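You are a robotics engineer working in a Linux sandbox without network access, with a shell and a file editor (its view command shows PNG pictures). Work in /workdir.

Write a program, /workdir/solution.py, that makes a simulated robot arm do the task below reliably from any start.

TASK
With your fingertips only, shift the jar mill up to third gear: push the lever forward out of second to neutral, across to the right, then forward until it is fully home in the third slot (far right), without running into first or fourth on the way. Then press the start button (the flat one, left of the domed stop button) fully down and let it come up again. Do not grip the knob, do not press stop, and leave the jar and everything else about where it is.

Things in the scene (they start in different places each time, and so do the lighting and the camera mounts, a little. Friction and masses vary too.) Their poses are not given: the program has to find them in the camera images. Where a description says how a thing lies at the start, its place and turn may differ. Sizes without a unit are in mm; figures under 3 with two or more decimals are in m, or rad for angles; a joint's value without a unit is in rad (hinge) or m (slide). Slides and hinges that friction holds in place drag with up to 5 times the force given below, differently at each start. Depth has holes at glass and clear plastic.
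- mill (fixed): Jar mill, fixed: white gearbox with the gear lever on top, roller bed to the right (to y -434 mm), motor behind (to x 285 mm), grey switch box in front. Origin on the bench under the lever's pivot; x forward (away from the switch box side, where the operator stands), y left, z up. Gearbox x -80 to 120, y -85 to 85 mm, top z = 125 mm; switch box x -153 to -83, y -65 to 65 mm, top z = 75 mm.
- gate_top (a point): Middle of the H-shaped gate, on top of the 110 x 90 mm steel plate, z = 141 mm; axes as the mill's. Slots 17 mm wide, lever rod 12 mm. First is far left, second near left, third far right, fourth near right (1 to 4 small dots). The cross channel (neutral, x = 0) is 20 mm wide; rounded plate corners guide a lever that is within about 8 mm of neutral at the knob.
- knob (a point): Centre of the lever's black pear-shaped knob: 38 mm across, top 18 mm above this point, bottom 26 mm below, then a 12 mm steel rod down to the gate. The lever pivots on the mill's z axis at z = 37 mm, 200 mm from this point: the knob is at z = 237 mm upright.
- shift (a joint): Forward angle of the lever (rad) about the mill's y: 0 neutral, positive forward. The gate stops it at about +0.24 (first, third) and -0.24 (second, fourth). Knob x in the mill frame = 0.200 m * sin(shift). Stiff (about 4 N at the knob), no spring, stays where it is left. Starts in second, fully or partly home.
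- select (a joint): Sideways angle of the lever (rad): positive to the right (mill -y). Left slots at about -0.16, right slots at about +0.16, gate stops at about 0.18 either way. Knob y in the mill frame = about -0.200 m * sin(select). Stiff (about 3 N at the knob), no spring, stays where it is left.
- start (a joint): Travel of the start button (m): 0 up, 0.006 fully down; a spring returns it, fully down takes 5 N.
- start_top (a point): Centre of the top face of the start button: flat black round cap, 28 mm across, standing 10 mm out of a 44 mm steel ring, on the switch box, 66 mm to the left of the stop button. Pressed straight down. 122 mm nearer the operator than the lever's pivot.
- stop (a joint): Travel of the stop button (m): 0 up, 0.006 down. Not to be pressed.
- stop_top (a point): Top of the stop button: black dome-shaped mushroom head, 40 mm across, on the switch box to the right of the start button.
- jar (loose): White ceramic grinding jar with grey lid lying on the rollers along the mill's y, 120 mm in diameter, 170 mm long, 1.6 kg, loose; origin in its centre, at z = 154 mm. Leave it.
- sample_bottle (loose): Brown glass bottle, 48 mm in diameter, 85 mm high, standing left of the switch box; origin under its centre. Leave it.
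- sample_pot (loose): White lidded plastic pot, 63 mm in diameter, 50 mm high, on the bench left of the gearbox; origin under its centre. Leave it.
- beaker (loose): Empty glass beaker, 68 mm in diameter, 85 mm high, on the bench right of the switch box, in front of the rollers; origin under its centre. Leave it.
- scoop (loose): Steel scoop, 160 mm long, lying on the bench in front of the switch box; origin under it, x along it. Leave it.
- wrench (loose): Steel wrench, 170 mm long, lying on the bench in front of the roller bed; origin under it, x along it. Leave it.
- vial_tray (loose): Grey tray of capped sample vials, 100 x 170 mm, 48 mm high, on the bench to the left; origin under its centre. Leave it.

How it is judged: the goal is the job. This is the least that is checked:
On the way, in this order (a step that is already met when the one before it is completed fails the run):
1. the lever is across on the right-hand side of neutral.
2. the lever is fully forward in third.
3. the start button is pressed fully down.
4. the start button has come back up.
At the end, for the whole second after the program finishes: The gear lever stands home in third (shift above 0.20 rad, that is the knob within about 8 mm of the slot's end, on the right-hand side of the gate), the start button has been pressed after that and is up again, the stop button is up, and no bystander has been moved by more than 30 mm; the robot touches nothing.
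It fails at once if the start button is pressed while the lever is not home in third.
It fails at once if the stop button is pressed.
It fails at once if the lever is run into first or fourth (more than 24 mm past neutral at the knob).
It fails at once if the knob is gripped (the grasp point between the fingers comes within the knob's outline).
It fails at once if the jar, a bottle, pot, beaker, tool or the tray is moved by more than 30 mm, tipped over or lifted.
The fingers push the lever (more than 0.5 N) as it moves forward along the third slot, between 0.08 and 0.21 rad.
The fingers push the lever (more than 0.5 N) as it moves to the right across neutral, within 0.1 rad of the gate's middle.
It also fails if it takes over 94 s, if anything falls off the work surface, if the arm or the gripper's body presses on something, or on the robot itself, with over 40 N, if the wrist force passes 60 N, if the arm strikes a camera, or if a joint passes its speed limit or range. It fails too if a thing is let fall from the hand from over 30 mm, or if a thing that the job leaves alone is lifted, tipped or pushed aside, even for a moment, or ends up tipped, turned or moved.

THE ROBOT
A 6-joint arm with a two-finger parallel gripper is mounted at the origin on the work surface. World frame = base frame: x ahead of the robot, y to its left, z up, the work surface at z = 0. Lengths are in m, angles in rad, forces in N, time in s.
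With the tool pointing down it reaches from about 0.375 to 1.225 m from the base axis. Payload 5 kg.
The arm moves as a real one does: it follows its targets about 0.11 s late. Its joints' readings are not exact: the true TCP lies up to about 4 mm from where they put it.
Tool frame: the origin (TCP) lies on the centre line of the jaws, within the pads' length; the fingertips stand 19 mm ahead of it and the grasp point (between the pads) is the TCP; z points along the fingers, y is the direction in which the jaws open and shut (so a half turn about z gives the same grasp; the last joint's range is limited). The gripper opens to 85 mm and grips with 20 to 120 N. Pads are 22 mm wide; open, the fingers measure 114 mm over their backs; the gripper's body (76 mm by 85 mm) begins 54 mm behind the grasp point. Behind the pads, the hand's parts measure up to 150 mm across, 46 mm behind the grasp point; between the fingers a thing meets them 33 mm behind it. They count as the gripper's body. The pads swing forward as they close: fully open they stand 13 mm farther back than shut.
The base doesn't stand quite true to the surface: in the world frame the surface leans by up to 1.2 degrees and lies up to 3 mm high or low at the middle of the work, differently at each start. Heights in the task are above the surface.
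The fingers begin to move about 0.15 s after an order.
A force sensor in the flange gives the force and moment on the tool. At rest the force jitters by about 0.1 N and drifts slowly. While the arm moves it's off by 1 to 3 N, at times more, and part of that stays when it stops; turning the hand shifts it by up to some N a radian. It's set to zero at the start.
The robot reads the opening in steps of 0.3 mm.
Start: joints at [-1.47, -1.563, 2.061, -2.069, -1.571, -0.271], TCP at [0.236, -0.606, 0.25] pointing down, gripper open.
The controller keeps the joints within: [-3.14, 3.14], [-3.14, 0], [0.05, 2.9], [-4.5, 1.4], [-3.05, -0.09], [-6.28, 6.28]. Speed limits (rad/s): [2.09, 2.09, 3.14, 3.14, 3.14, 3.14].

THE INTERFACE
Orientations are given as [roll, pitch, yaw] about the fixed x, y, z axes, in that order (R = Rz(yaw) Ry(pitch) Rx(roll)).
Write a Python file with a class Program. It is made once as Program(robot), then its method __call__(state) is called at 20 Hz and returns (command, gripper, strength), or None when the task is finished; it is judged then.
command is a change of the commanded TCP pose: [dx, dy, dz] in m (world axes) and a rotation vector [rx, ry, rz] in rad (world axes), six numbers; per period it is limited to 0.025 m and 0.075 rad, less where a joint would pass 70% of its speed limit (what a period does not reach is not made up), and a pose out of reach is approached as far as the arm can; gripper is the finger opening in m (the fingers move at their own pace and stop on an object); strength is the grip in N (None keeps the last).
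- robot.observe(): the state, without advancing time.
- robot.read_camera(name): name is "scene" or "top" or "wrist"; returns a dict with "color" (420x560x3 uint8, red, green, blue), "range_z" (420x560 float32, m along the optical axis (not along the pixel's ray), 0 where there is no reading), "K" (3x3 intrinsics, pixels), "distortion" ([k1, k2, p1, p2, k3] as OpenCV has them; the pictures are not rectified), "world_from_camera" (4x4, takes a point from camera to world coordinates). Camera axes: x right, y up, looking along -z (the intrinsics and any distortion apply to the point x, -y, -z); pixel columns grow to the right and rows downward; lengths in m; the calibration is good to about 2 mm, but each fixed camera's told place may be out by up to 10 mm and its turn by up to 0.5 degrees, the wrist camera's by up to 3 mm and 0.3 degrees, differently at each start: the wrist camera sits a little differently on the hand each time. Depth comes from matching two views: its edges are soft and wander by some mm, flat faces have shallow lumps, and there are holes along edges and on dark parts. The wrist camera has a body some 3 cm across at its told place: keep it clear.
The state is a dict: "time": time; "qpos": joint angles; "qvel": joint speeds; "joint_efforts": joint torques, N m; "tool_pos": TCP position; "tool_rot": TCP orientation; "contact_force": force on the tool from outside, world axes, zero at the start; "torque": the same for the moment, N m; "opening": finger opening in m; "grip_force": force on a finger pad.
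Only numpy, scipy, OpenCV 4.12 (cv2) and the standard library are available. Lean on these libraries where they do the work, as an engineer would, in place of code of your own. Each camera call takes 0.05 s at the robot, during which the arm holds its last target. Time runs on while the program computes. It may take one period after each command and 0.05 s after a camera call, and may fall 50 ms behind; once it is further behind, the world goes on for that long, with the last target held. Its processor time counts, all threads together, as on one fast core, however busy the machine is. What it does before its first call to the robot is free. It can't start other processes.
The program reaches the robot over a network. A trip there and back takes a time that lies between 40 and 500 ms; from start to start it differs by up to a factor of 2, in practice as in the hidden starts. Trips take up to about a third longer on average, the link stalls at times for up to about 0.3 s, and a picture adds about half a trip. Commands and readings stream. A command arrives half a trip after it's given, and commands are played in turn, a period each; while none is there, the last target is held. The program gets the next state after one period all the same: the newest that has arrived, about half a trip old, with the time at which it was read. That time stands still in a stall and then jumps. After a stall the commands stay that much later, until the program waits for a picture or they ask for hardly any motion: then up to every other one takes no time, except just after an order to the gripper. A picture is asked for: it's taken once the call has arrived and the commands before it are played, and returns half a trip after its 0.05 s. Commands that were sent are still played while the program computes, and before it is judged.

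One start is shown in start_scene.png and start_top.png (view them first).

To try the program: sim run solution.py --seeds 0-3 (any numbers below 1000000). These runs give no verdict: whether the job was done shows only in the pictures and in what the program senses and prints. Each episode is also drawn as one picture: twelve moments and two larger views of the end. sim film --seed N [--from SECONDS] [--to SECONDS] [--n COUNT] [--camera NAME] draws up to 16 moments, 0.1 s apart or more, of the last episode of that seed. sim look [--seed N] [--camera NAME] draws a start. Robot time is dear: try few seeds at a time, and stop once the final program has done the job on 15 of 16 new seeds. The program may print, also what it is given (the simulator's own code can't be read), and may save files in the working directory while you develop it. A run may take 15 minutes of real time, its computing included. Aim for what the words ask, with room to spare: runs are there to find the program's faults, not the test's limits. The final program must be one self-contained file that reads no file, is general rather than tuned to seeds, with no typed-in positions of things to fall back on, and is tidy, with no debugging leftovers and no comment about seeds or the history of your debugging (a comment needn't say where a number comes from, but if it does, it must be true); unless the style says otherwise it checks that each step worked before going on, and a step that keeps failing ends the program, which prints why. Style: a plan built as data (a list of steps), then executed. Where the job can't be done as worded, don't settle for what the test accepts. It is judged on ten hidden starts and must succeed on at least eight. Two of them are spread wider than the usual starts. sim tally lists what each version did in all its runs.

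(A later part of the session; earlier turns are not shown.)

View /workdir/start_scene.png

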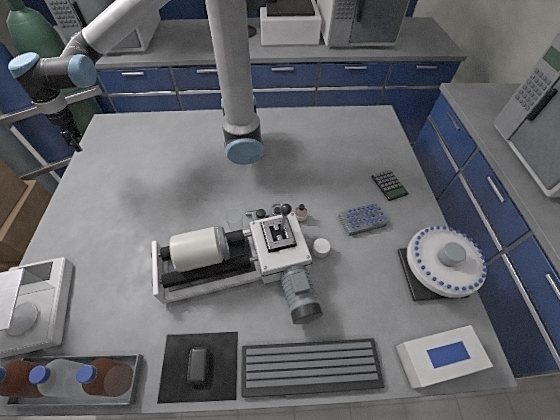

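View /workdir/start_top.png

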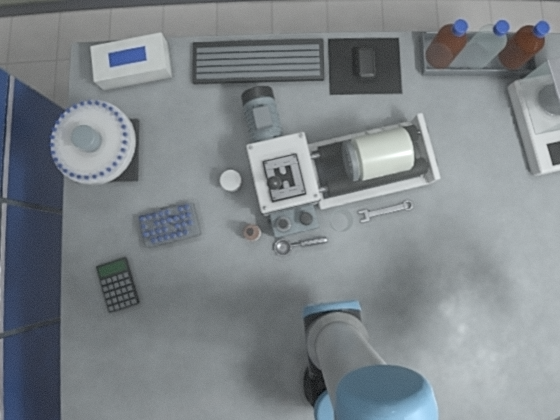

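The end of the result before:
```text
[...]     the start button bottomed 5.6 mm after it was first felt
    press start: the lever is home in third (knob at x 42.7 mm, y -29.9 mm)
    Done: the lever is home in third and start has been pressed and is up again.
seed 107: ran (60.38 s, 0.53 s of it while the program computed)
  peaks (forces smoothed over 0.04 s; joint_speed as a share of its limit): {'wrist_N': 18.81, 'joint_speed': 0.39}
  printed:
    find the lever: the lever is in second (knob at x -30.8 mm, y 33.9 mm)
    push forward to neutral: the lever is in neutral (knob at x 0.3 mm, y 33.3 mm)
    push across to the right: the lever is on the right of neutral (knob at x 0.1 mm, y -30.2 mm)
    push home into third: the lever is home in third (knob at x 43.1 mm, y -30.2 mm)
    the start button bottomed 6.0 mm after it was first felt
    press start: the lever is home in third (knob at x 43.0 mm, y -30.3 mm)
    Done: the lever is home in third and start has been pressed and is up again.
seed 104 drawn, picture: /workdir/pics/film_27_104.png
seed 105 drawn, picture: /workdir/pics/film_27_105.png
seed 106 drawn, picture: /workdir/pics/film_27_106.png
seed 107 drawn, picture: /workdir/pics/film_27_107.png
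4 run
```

```bash
cd /workdir; for r in 108-111 112-115; do sim run solution.py --seeds $r | grep -v -e drawn -e printed; done
python3 - <<'E'
import cv2,glob,numpy as np
t=[];w=[]
for s in range(100,116):
    im=cv2.imread(glob.glob(f'pics/film_*_{s}.png')[0])
    a=im[85:200,50:260]; b=im[450+85:450+200,950:1160]
    t.append(cv2.resize(np.vstack([a,b]),None,fx=2,fy=2,interpolation=cv2.INTER_CUBIC)); w.append(cv2.resize(im[675:1025,:600],(420,245),interpolation=cv2.INTER_AREA))
for n,x in (('a',t),('b',w)): cv2.imwrite(f'pics/{n}.png',np.vstack([np.hstack(x[i:i+4]) for i in range(0,16,4)]))
E
sim film --seed 107 --from 47 --to 58 --n 8 --camera wrist; sim tally
```

View /workdir/pics/a.png

View /workdir/pics/b.png

```text
seed 108: ran (58.24 s, 0.49 s of it while the program computed)
  peaks (forces smoothed over 0.04 s; joint_speed as a share of its limit): {'wrist_N': 16.66, 'joint_speed': 0.45}
    find the lever: the lever is in second (knob at x -38.1 mm, y 33.9 mm)
    push forward to neutral: the lever is in neutral (knob at x -0.7 mm, y 33.6 mm)
    push across to the right: the lever is on the right of neutral (knob at x -0.3 mm, y -31.2 mm)
    push home into third: the lever is home in third (knob at x 42.4 mm, y -31.0 mm)
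    the start button bottomed 6.0 mm after it was first felt
    press start: the lever is home in third (knob at x 42.3 mm, y -30.9 mm)
    Done: the lever is home in third and start has been pressed and is up again.
seed 109: ran (64.87 s, 0.45 s of it while the program computed)
  peaks (forces smoothed over 0.04 s; joint_speed as a share of its limit): {'wrist_N': 19.27, 'joint_speed': 0.42}
    find the lever: the lever is in second (knob at x -28.0 mm, y 33.5 mm)
    push forward to neutral: the lever is in neutral (knob at x -0.4 mm, y 33.2 mm)
    push across to the right: the lever is on the right of neutral (knob at x -0.7 mm, y -29.9 mm)
    push home into third: the lever is home in third (knob at x 43.5 mm, y -30.8 mm)
    the start button bottomed 6.1 mm after it was first felt
    press start: the lever is home in third (knob at x 43.3 mm, y -30.5 mm)
    Done: the lever is home in third and start has been pressed and is up again.
seed 110: ran (63.04 s, 0.53 s of it while the program computed)
  peaks (forces smoothed over 0.04 s; joint_speed as a share of its limit): {'wrist_N': 19.32, 'joint_speed': 0.43}
    find the lever: the lever is in second (knob at x -37.5 mm, y 31.3 mm)
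    push forward to neutral: the lever is in neutral (knob at x -0.5 mm, y 31.0 mm)
    push across to the right: the lever is on the right of neutral (knob at x -0.6 mm, y -30.5 mm)
    push home into third: the lever is home in third (knob at x 43.0 mm, y -30.2 mm)
    the start button bottomed 5.2 mm after it was first felt
    press start: the lever is home in third (knob at x 43.0 mm, y -30.1 mm)
    Done: the lever is home in third and start has been pressed and is up again.
seed 111: ran (63.33 s, 0.61 s of it while the program computed)
  peaks (forces smoothed over 0.04 s; joint_speed as a share of its limit): {'wrist_N': 21.11, 'joint_speed': 0.39}
    find the lever: the lever is in second (knob at x -23.4 mm, y 33.8 mm)
    push forward to neutral: the lever is in neutral (knob at x -0.1 mm, y 33.6 mm)
    push across to the right: the lever is on the right of neutral (knob at x -0.5 mm, y -30.2 mm)
    push home into third: the lever is home in third (knob at x 42.6 mm, y -30.1 mm)
    the start button bottomed 5.3 mm after it was first felt
    press start: the lever is home in third (knob at x 42.8 mm, y -30.1 mm)
    Done: the lever is home in third and start has been pressed and is up again.
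4 run
seed 112: ran (59.49 s, 0.39 s of it while the program computed)
  peaks (forces smoothed over 0.04 s; joint_speed as a share of its limit): {'wrist_N': 16.62, 'joint_speed': 0.51}
    find the lever: the lever is in second (knob at x -42.1 mm, y 31.2 mm)
    push forward to neutral: the lever is in neutral (knob at x -0.7 mm, y 31.6 mm)
    push across to the right: the lever is on the right of neutral (knob at x -0.5 mm, y -30.0 mm)
    push home into third: the lever is home in third (knob at x 41.8 mm, y -30.1 mm)
    the start button bottomed 4.5 mm after it was first felt
    press start: the lever is home in third (knob at x 41.9 mm, y -30.1 mm)
    Done: the lever is home in third and start has been pressed and is up again.
seed 113: ran (62.88 s, 0.52 s of it while the program computed)
  peaks (forces smoothed over 0.04 s; joint_speed as a share of its limit): {'wrist_N': 21.1, 'joint_speed': 0.43}
    find the lever: the lever is in second (knob at x -31.7 mm, y 30.3 mm)
    push forward to neutral: the lever is in neutral (knob at x -0.1 mm, y 30.3 mm)
    push across to the right: the lever is on the right of neutral (knob at x 0.1 mm, y -30.9 mm)
    push home into third: the lever is home in third (knob at x 42.8 mm, y -30.7 mm)
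    the start button bottomed 5.8 mm after it was first felt
    press start: the lever is home in third (knob at x 43.0 mm, y -30.7 mm)
    Done: the lever is home in third and start has been pressed and is up again.
seed 114: ran (58.23 s, 0.49 s of it while the program computed)
  peaks (forces smoothed over 0.04 s; joint_speed as a share of its limit): {'wrist_N': 18.12, 'joint_speed': 0.4}
    find the lever: the lever is in second (knob at x -27.9 mm, y 31.1 mm)
    push forward to neutral: the lever is in neutral (knob at x -0.2 mm, y 30.8 mm)
    push across to the right: the lever is on the right of neutral (knob at x -0.3 mm, y -30.1 mm)
    push home into third: the lever is home in third (knob at x 42.6 mm, y -30.4 mm)
    the start button bottomed 5.2 mm after it was first felt
    press start: the lever is home in third (knob at x 42.6 mm, y -30.2 mm)
    Done: the lever is home in third and start has been pressed and is up again.
seed 115: ran (57.91 s, 0.52 s of it while the program computed)
  peaks (forces smoothed over 0.04 s; joint_speed as a share of its limit): {'wrist_N': 17.44, 'joint_speed': 0.38}
    find the lever: the lever is in second (knob at x -39.6 mm, y 31.4 mm)
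    push forward to neutral: the lever is in neutral (knob at x -0.3 mm, y 31.4 mm)
    push across to the right: the lever is on the right of neutral (knob at x -0.6 mm, y -30.5 mm)
    push home into third: the lever is home in third (knob at x 42.0 mm, y -30.3 mm)
    the start button bottomed 5.5 mm after it was first felt
    press start: the lever is home in third (knob at x 41.7 mm, y -30.2 mm)
    Done: the lever is home in third and start has been pressed and is up again.
4 run
picture: /workdir/pics/part_1_107.png
version 1, probe0.py: 4 runs, on seeds 0-3; peak wrist force 0 N, highest fall 0 mm, largest shift of a thing to be left alone 0 mm
version 2, probe1.py: 2 runs, on seeds 2-3; peak wrist force 3 N, highest fall 0 mm, largest shift of a thing to be left alone 0 mm
version 3, dev.py: 1 runs, on seeds 3; peak wrist force 12 N, highest fall 0 mm, largest shift of a thing to be left alone 0 mm
version 4, probe2.py: 1 runs, on seeds 3; peak wrist force 12 N, highest fall 0 mm, largest shift of a thing to be left alone 0 mm
version 5, probe3.py: 1 runs, on seeds 3; peak wrist force 25 N, highest fall 0 mm, largest shift of a thing to be left alone 0 mm
version 6, dev.py: 2 runs, on seeds 2-3; peak wrist force 28 N, highest fall 0 mm, largest shift of a thing to be left alone 0 mm
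version 7, dev.py: 4 runs, on seeds 4-7; peak wrist force 35 N, highest fall 0 mm, largest shift of a thing to be left alone 0 mm
version 8, dev.py: 4 runs, on seeds 8-11; peak wrist force 20 N, highest fall 0 mm, largest shift of a thing to be left alone 0 mm
version 9, solution.py as it stands: 16 runs, on seeds 100-115; peak wrist force 21 N, highest fall 0 mm, largest shift of a thing to be left alone 0 mm
```

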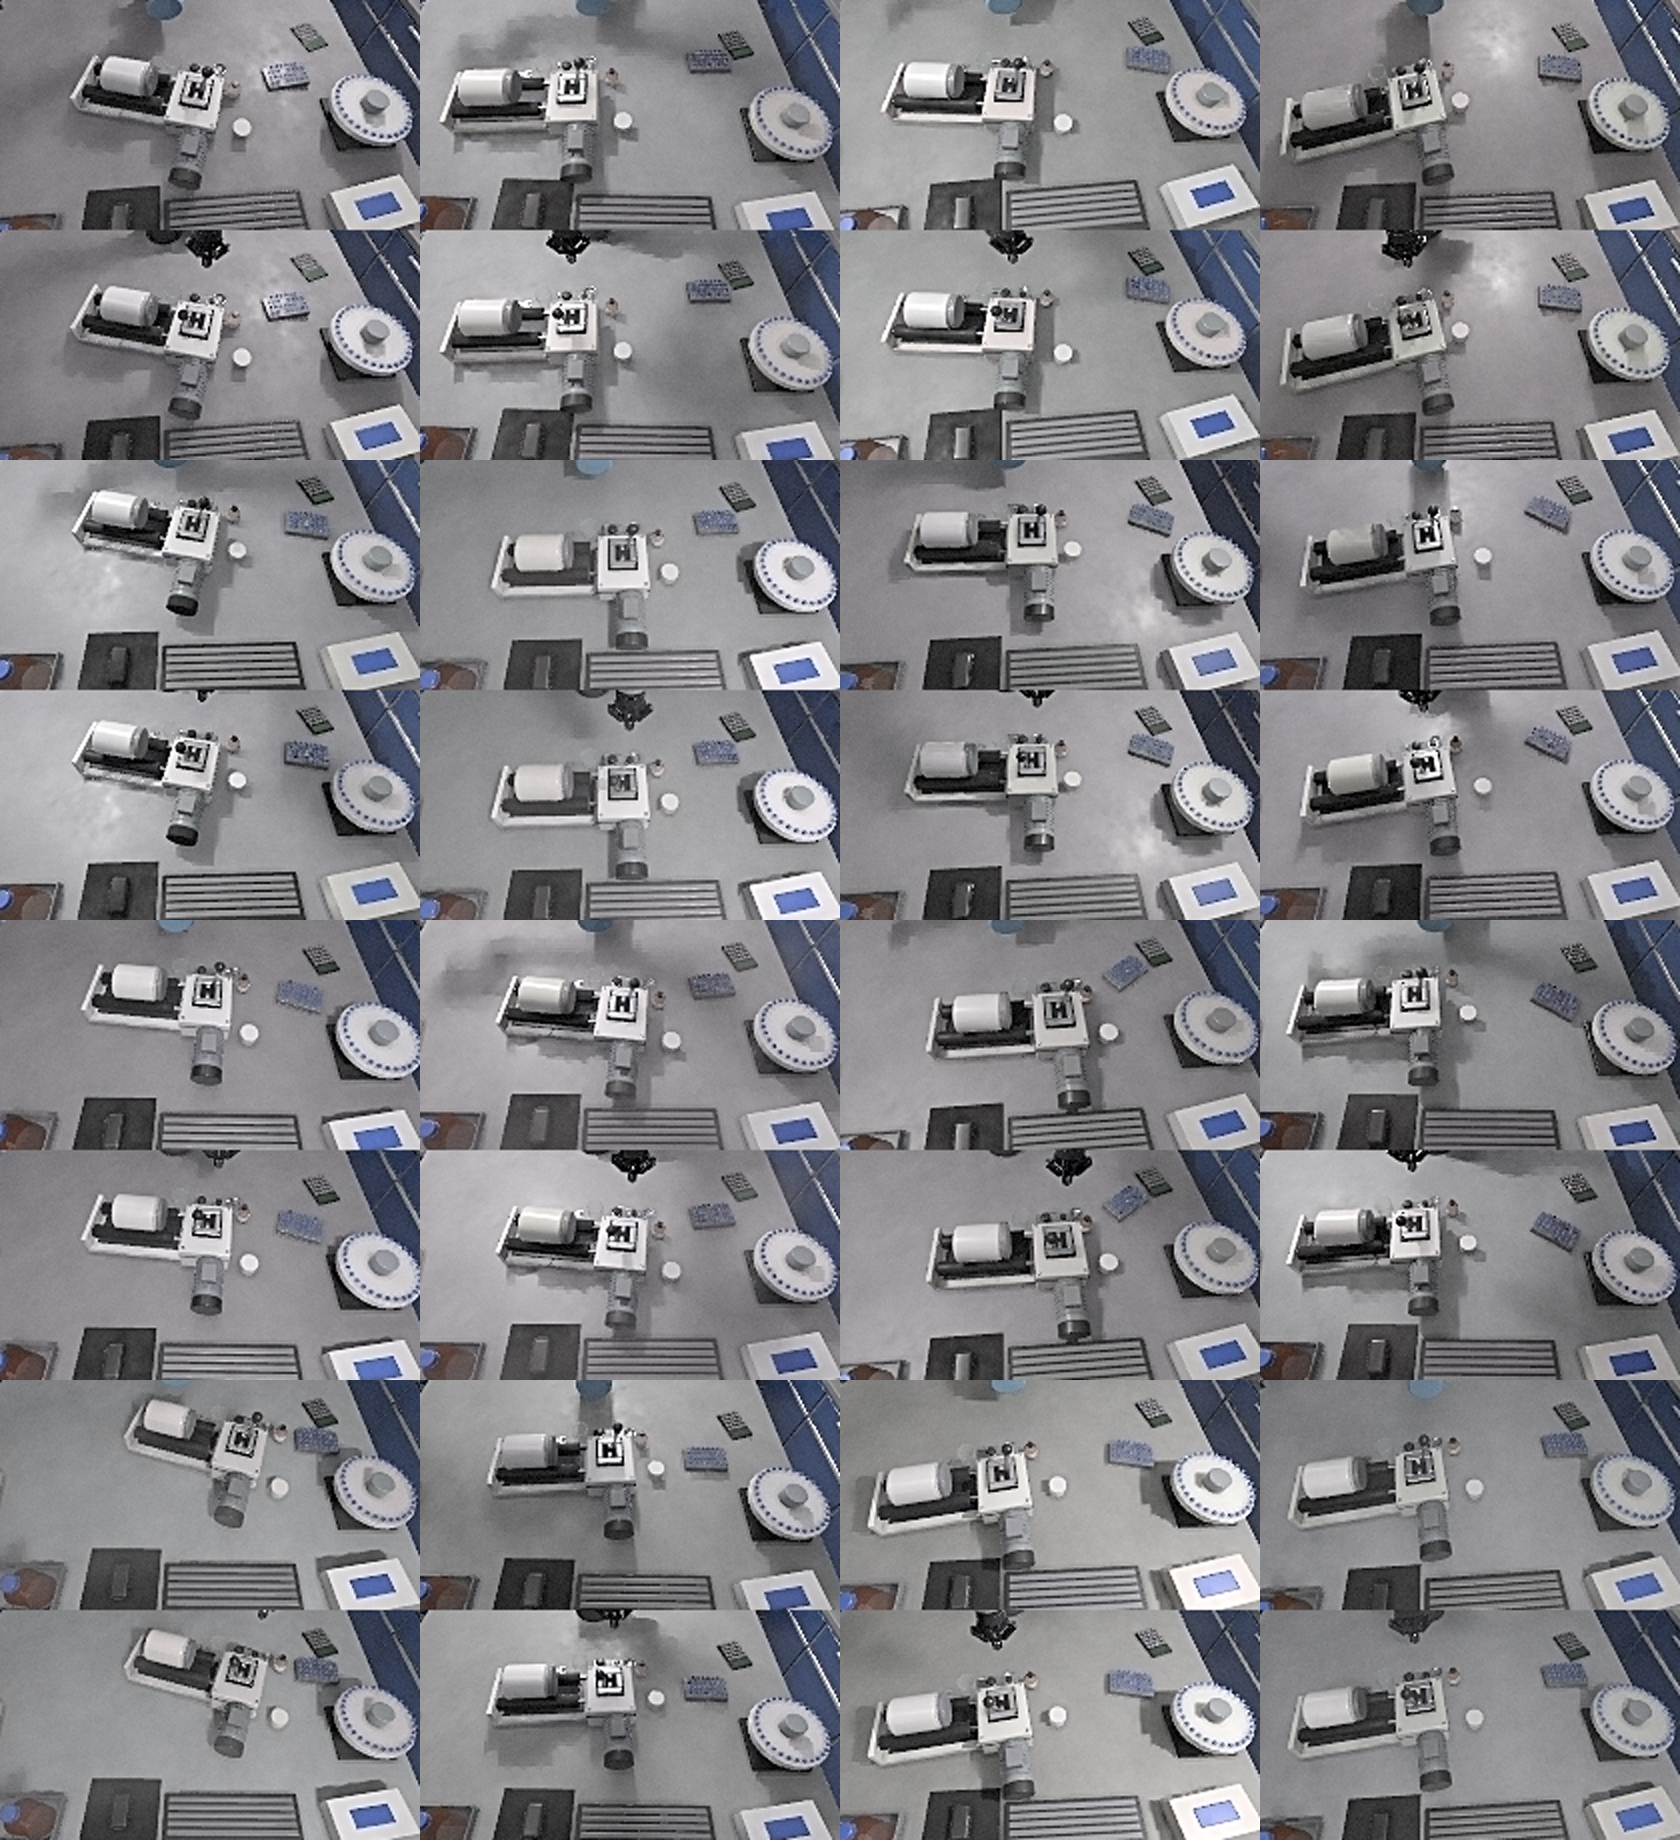

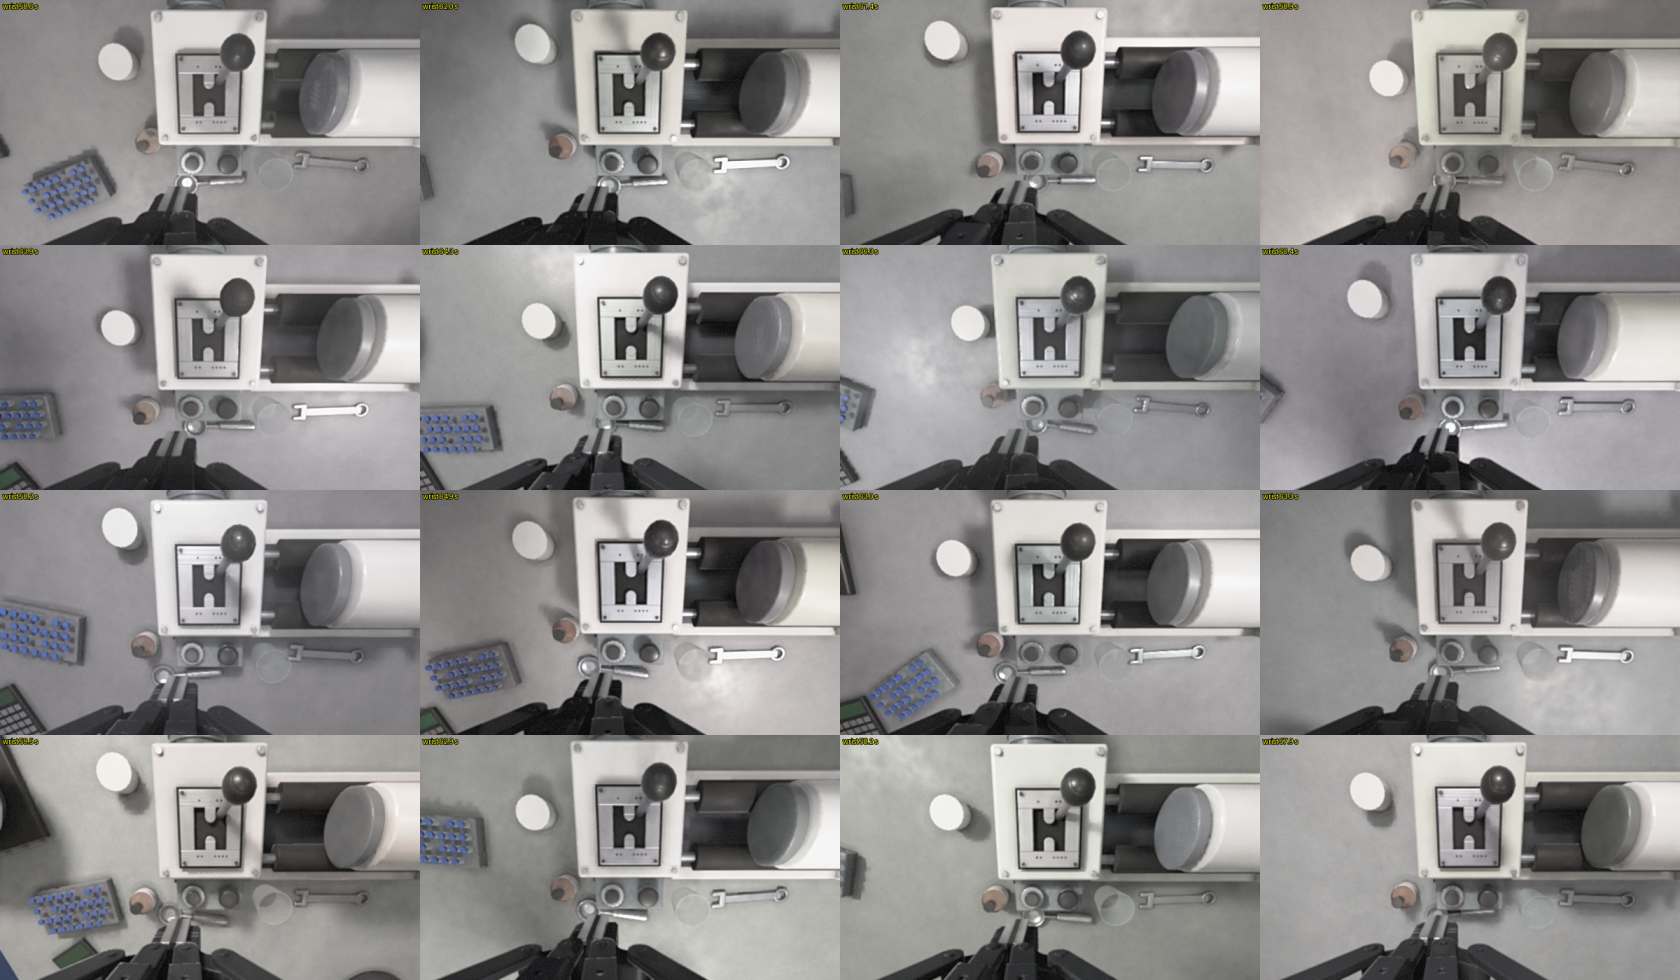

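View /workdir/pics/part_1_107.png

```bash
cd /workdir; mkdir -p dev; mv probe?.py v?.py t1.py k.py plot.py base.py util.py dev.py devtail.py data dev/; rm -rf __pycache__; ls; grep -n -i -E "seed|pickle|open\(|debug" solution.py; sed -n 1,56p solution.py
```

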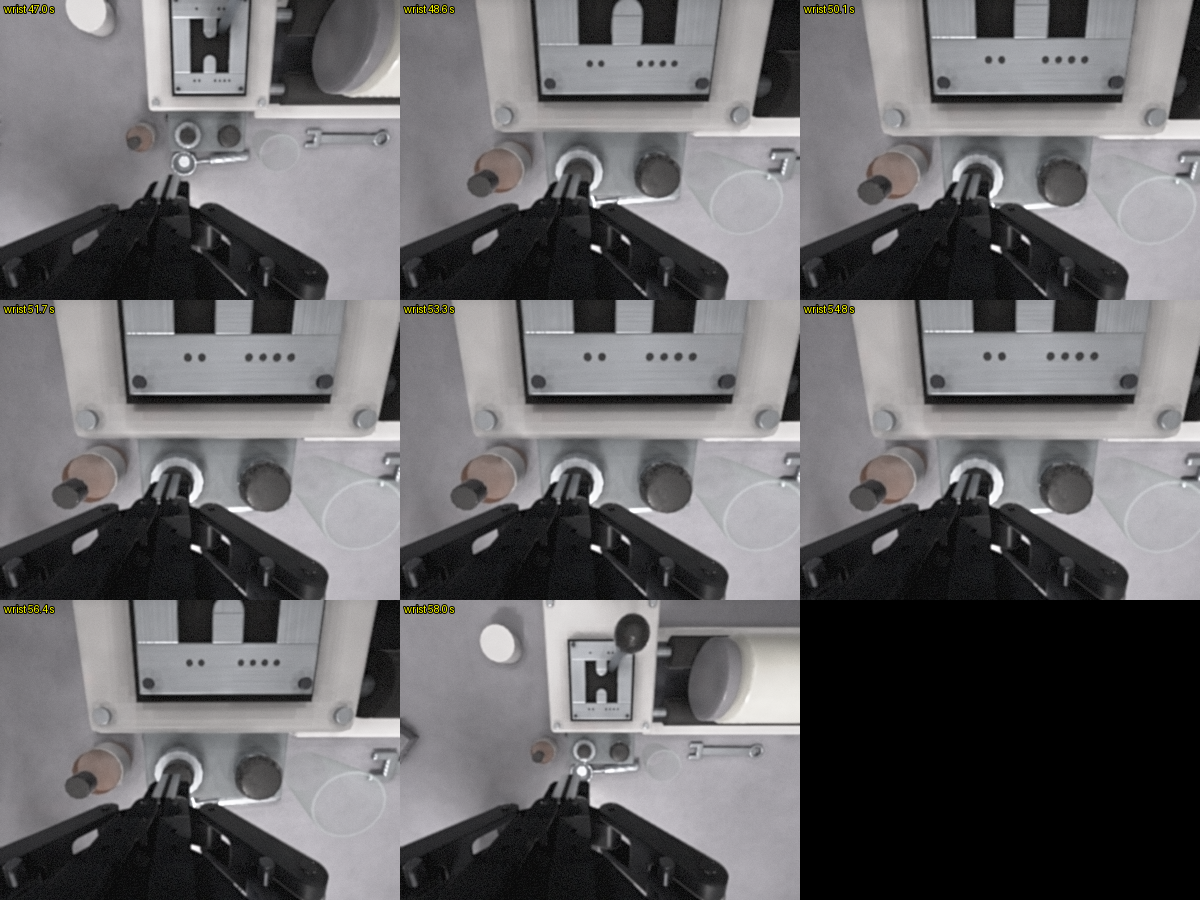

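```text
dev
pics
solution.py
start_scene.png
start_top.png
"""Shift the jar mill from second into third with the shut fingertips, then press start.

The top camera finds the mill roughly. The wrist camera then measures the gate, the knob and the
start button, and does so again after every push to check it. The job itself is the list PLAN.
Units are m, rad, N and s. Points are in the mill's frame unless said otherwise.
"""
from collections import namedtuple

import cv2
import numpy as np
from scipy.optimize import least_squares
from scipy.spatial.transform import Rotation

X, Y, Z = np.eye(3)

# The mill.
GEARBOX_Z = 0.125
GATE_Z = 0.141
PIVOT = np.array([0.0, 0.0, 0.037])
LEVER_LENGTH = 0.200
KNOB_RADIUS = 0.019
KNOB_DOME = 0.018
SLOT_END = 0.043    # the knob's x as measured with the rod against the end of third
SLOT_SIDE = 0.0305  # the knob's y with the rod in the middle of a left slot
START_TOP = np.array([-0.122, 0.033, 0.097])
START_TRAVEL = 0.006
START_FORCE = 5.0
# The mill from above: a band of heights, and the areas (x0, x1, y0, y1) that lie in it.
MILL_RELIEF = [
    ((0.105, 0.155), [(-0.08, 0.12, -0.085, 0.085)]),                             # gearbox
    ((0.06, 0.11), [(-0.153, -0.083, -0.065, 0.065)]),                            # switch box
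    ((0.03, 0.23), [(-0.03, 0.07, -0.42, -0.10), (0.13, 0.27, -0.03, 0.03)]),     # rollers, motor
    ((-0.02, 0.02), [(-0.08, 0.12, 0.095, 0.125), (-0.19, -0.163, -0.065, 0.065)]),  # bench
]

# The hand and how it is used.
PAD_HALF_WIDTH = 0.011
TIP_LENGTH = 0.019
GRIP = 60.0
UPRIGHT = Rotation.from_euler("x", np.pi)  # fingers down, camera on the far side
LEAN = np.radians(25)                      # the tips lead, so the grasp point stays off the knob
VIEWPOINT = np.array([-0.07, 0.02, 0.36])  # TCP place with gate, knob and start button in view
CLEAR_Z = 0.30                             # TCP height at which the fingertips clear the knob
STANDOFF = 0.010
SEAT_FORCE = 5.0                           # this much over the lever's drag is the slot's end
FORCE_LIMIT = 40.0                         # a push is given up at this force
BUMP_LIMIT = 12.0                          # a move through free space is given up at this force
PERIOD = 0.05
STROKES = 6
ATTEMPTS = 3
DEADLINE = 80.0                            # no attempt is begun later than this


class StepFailed(Exception):
    """A step did not work; the message says why."""
```

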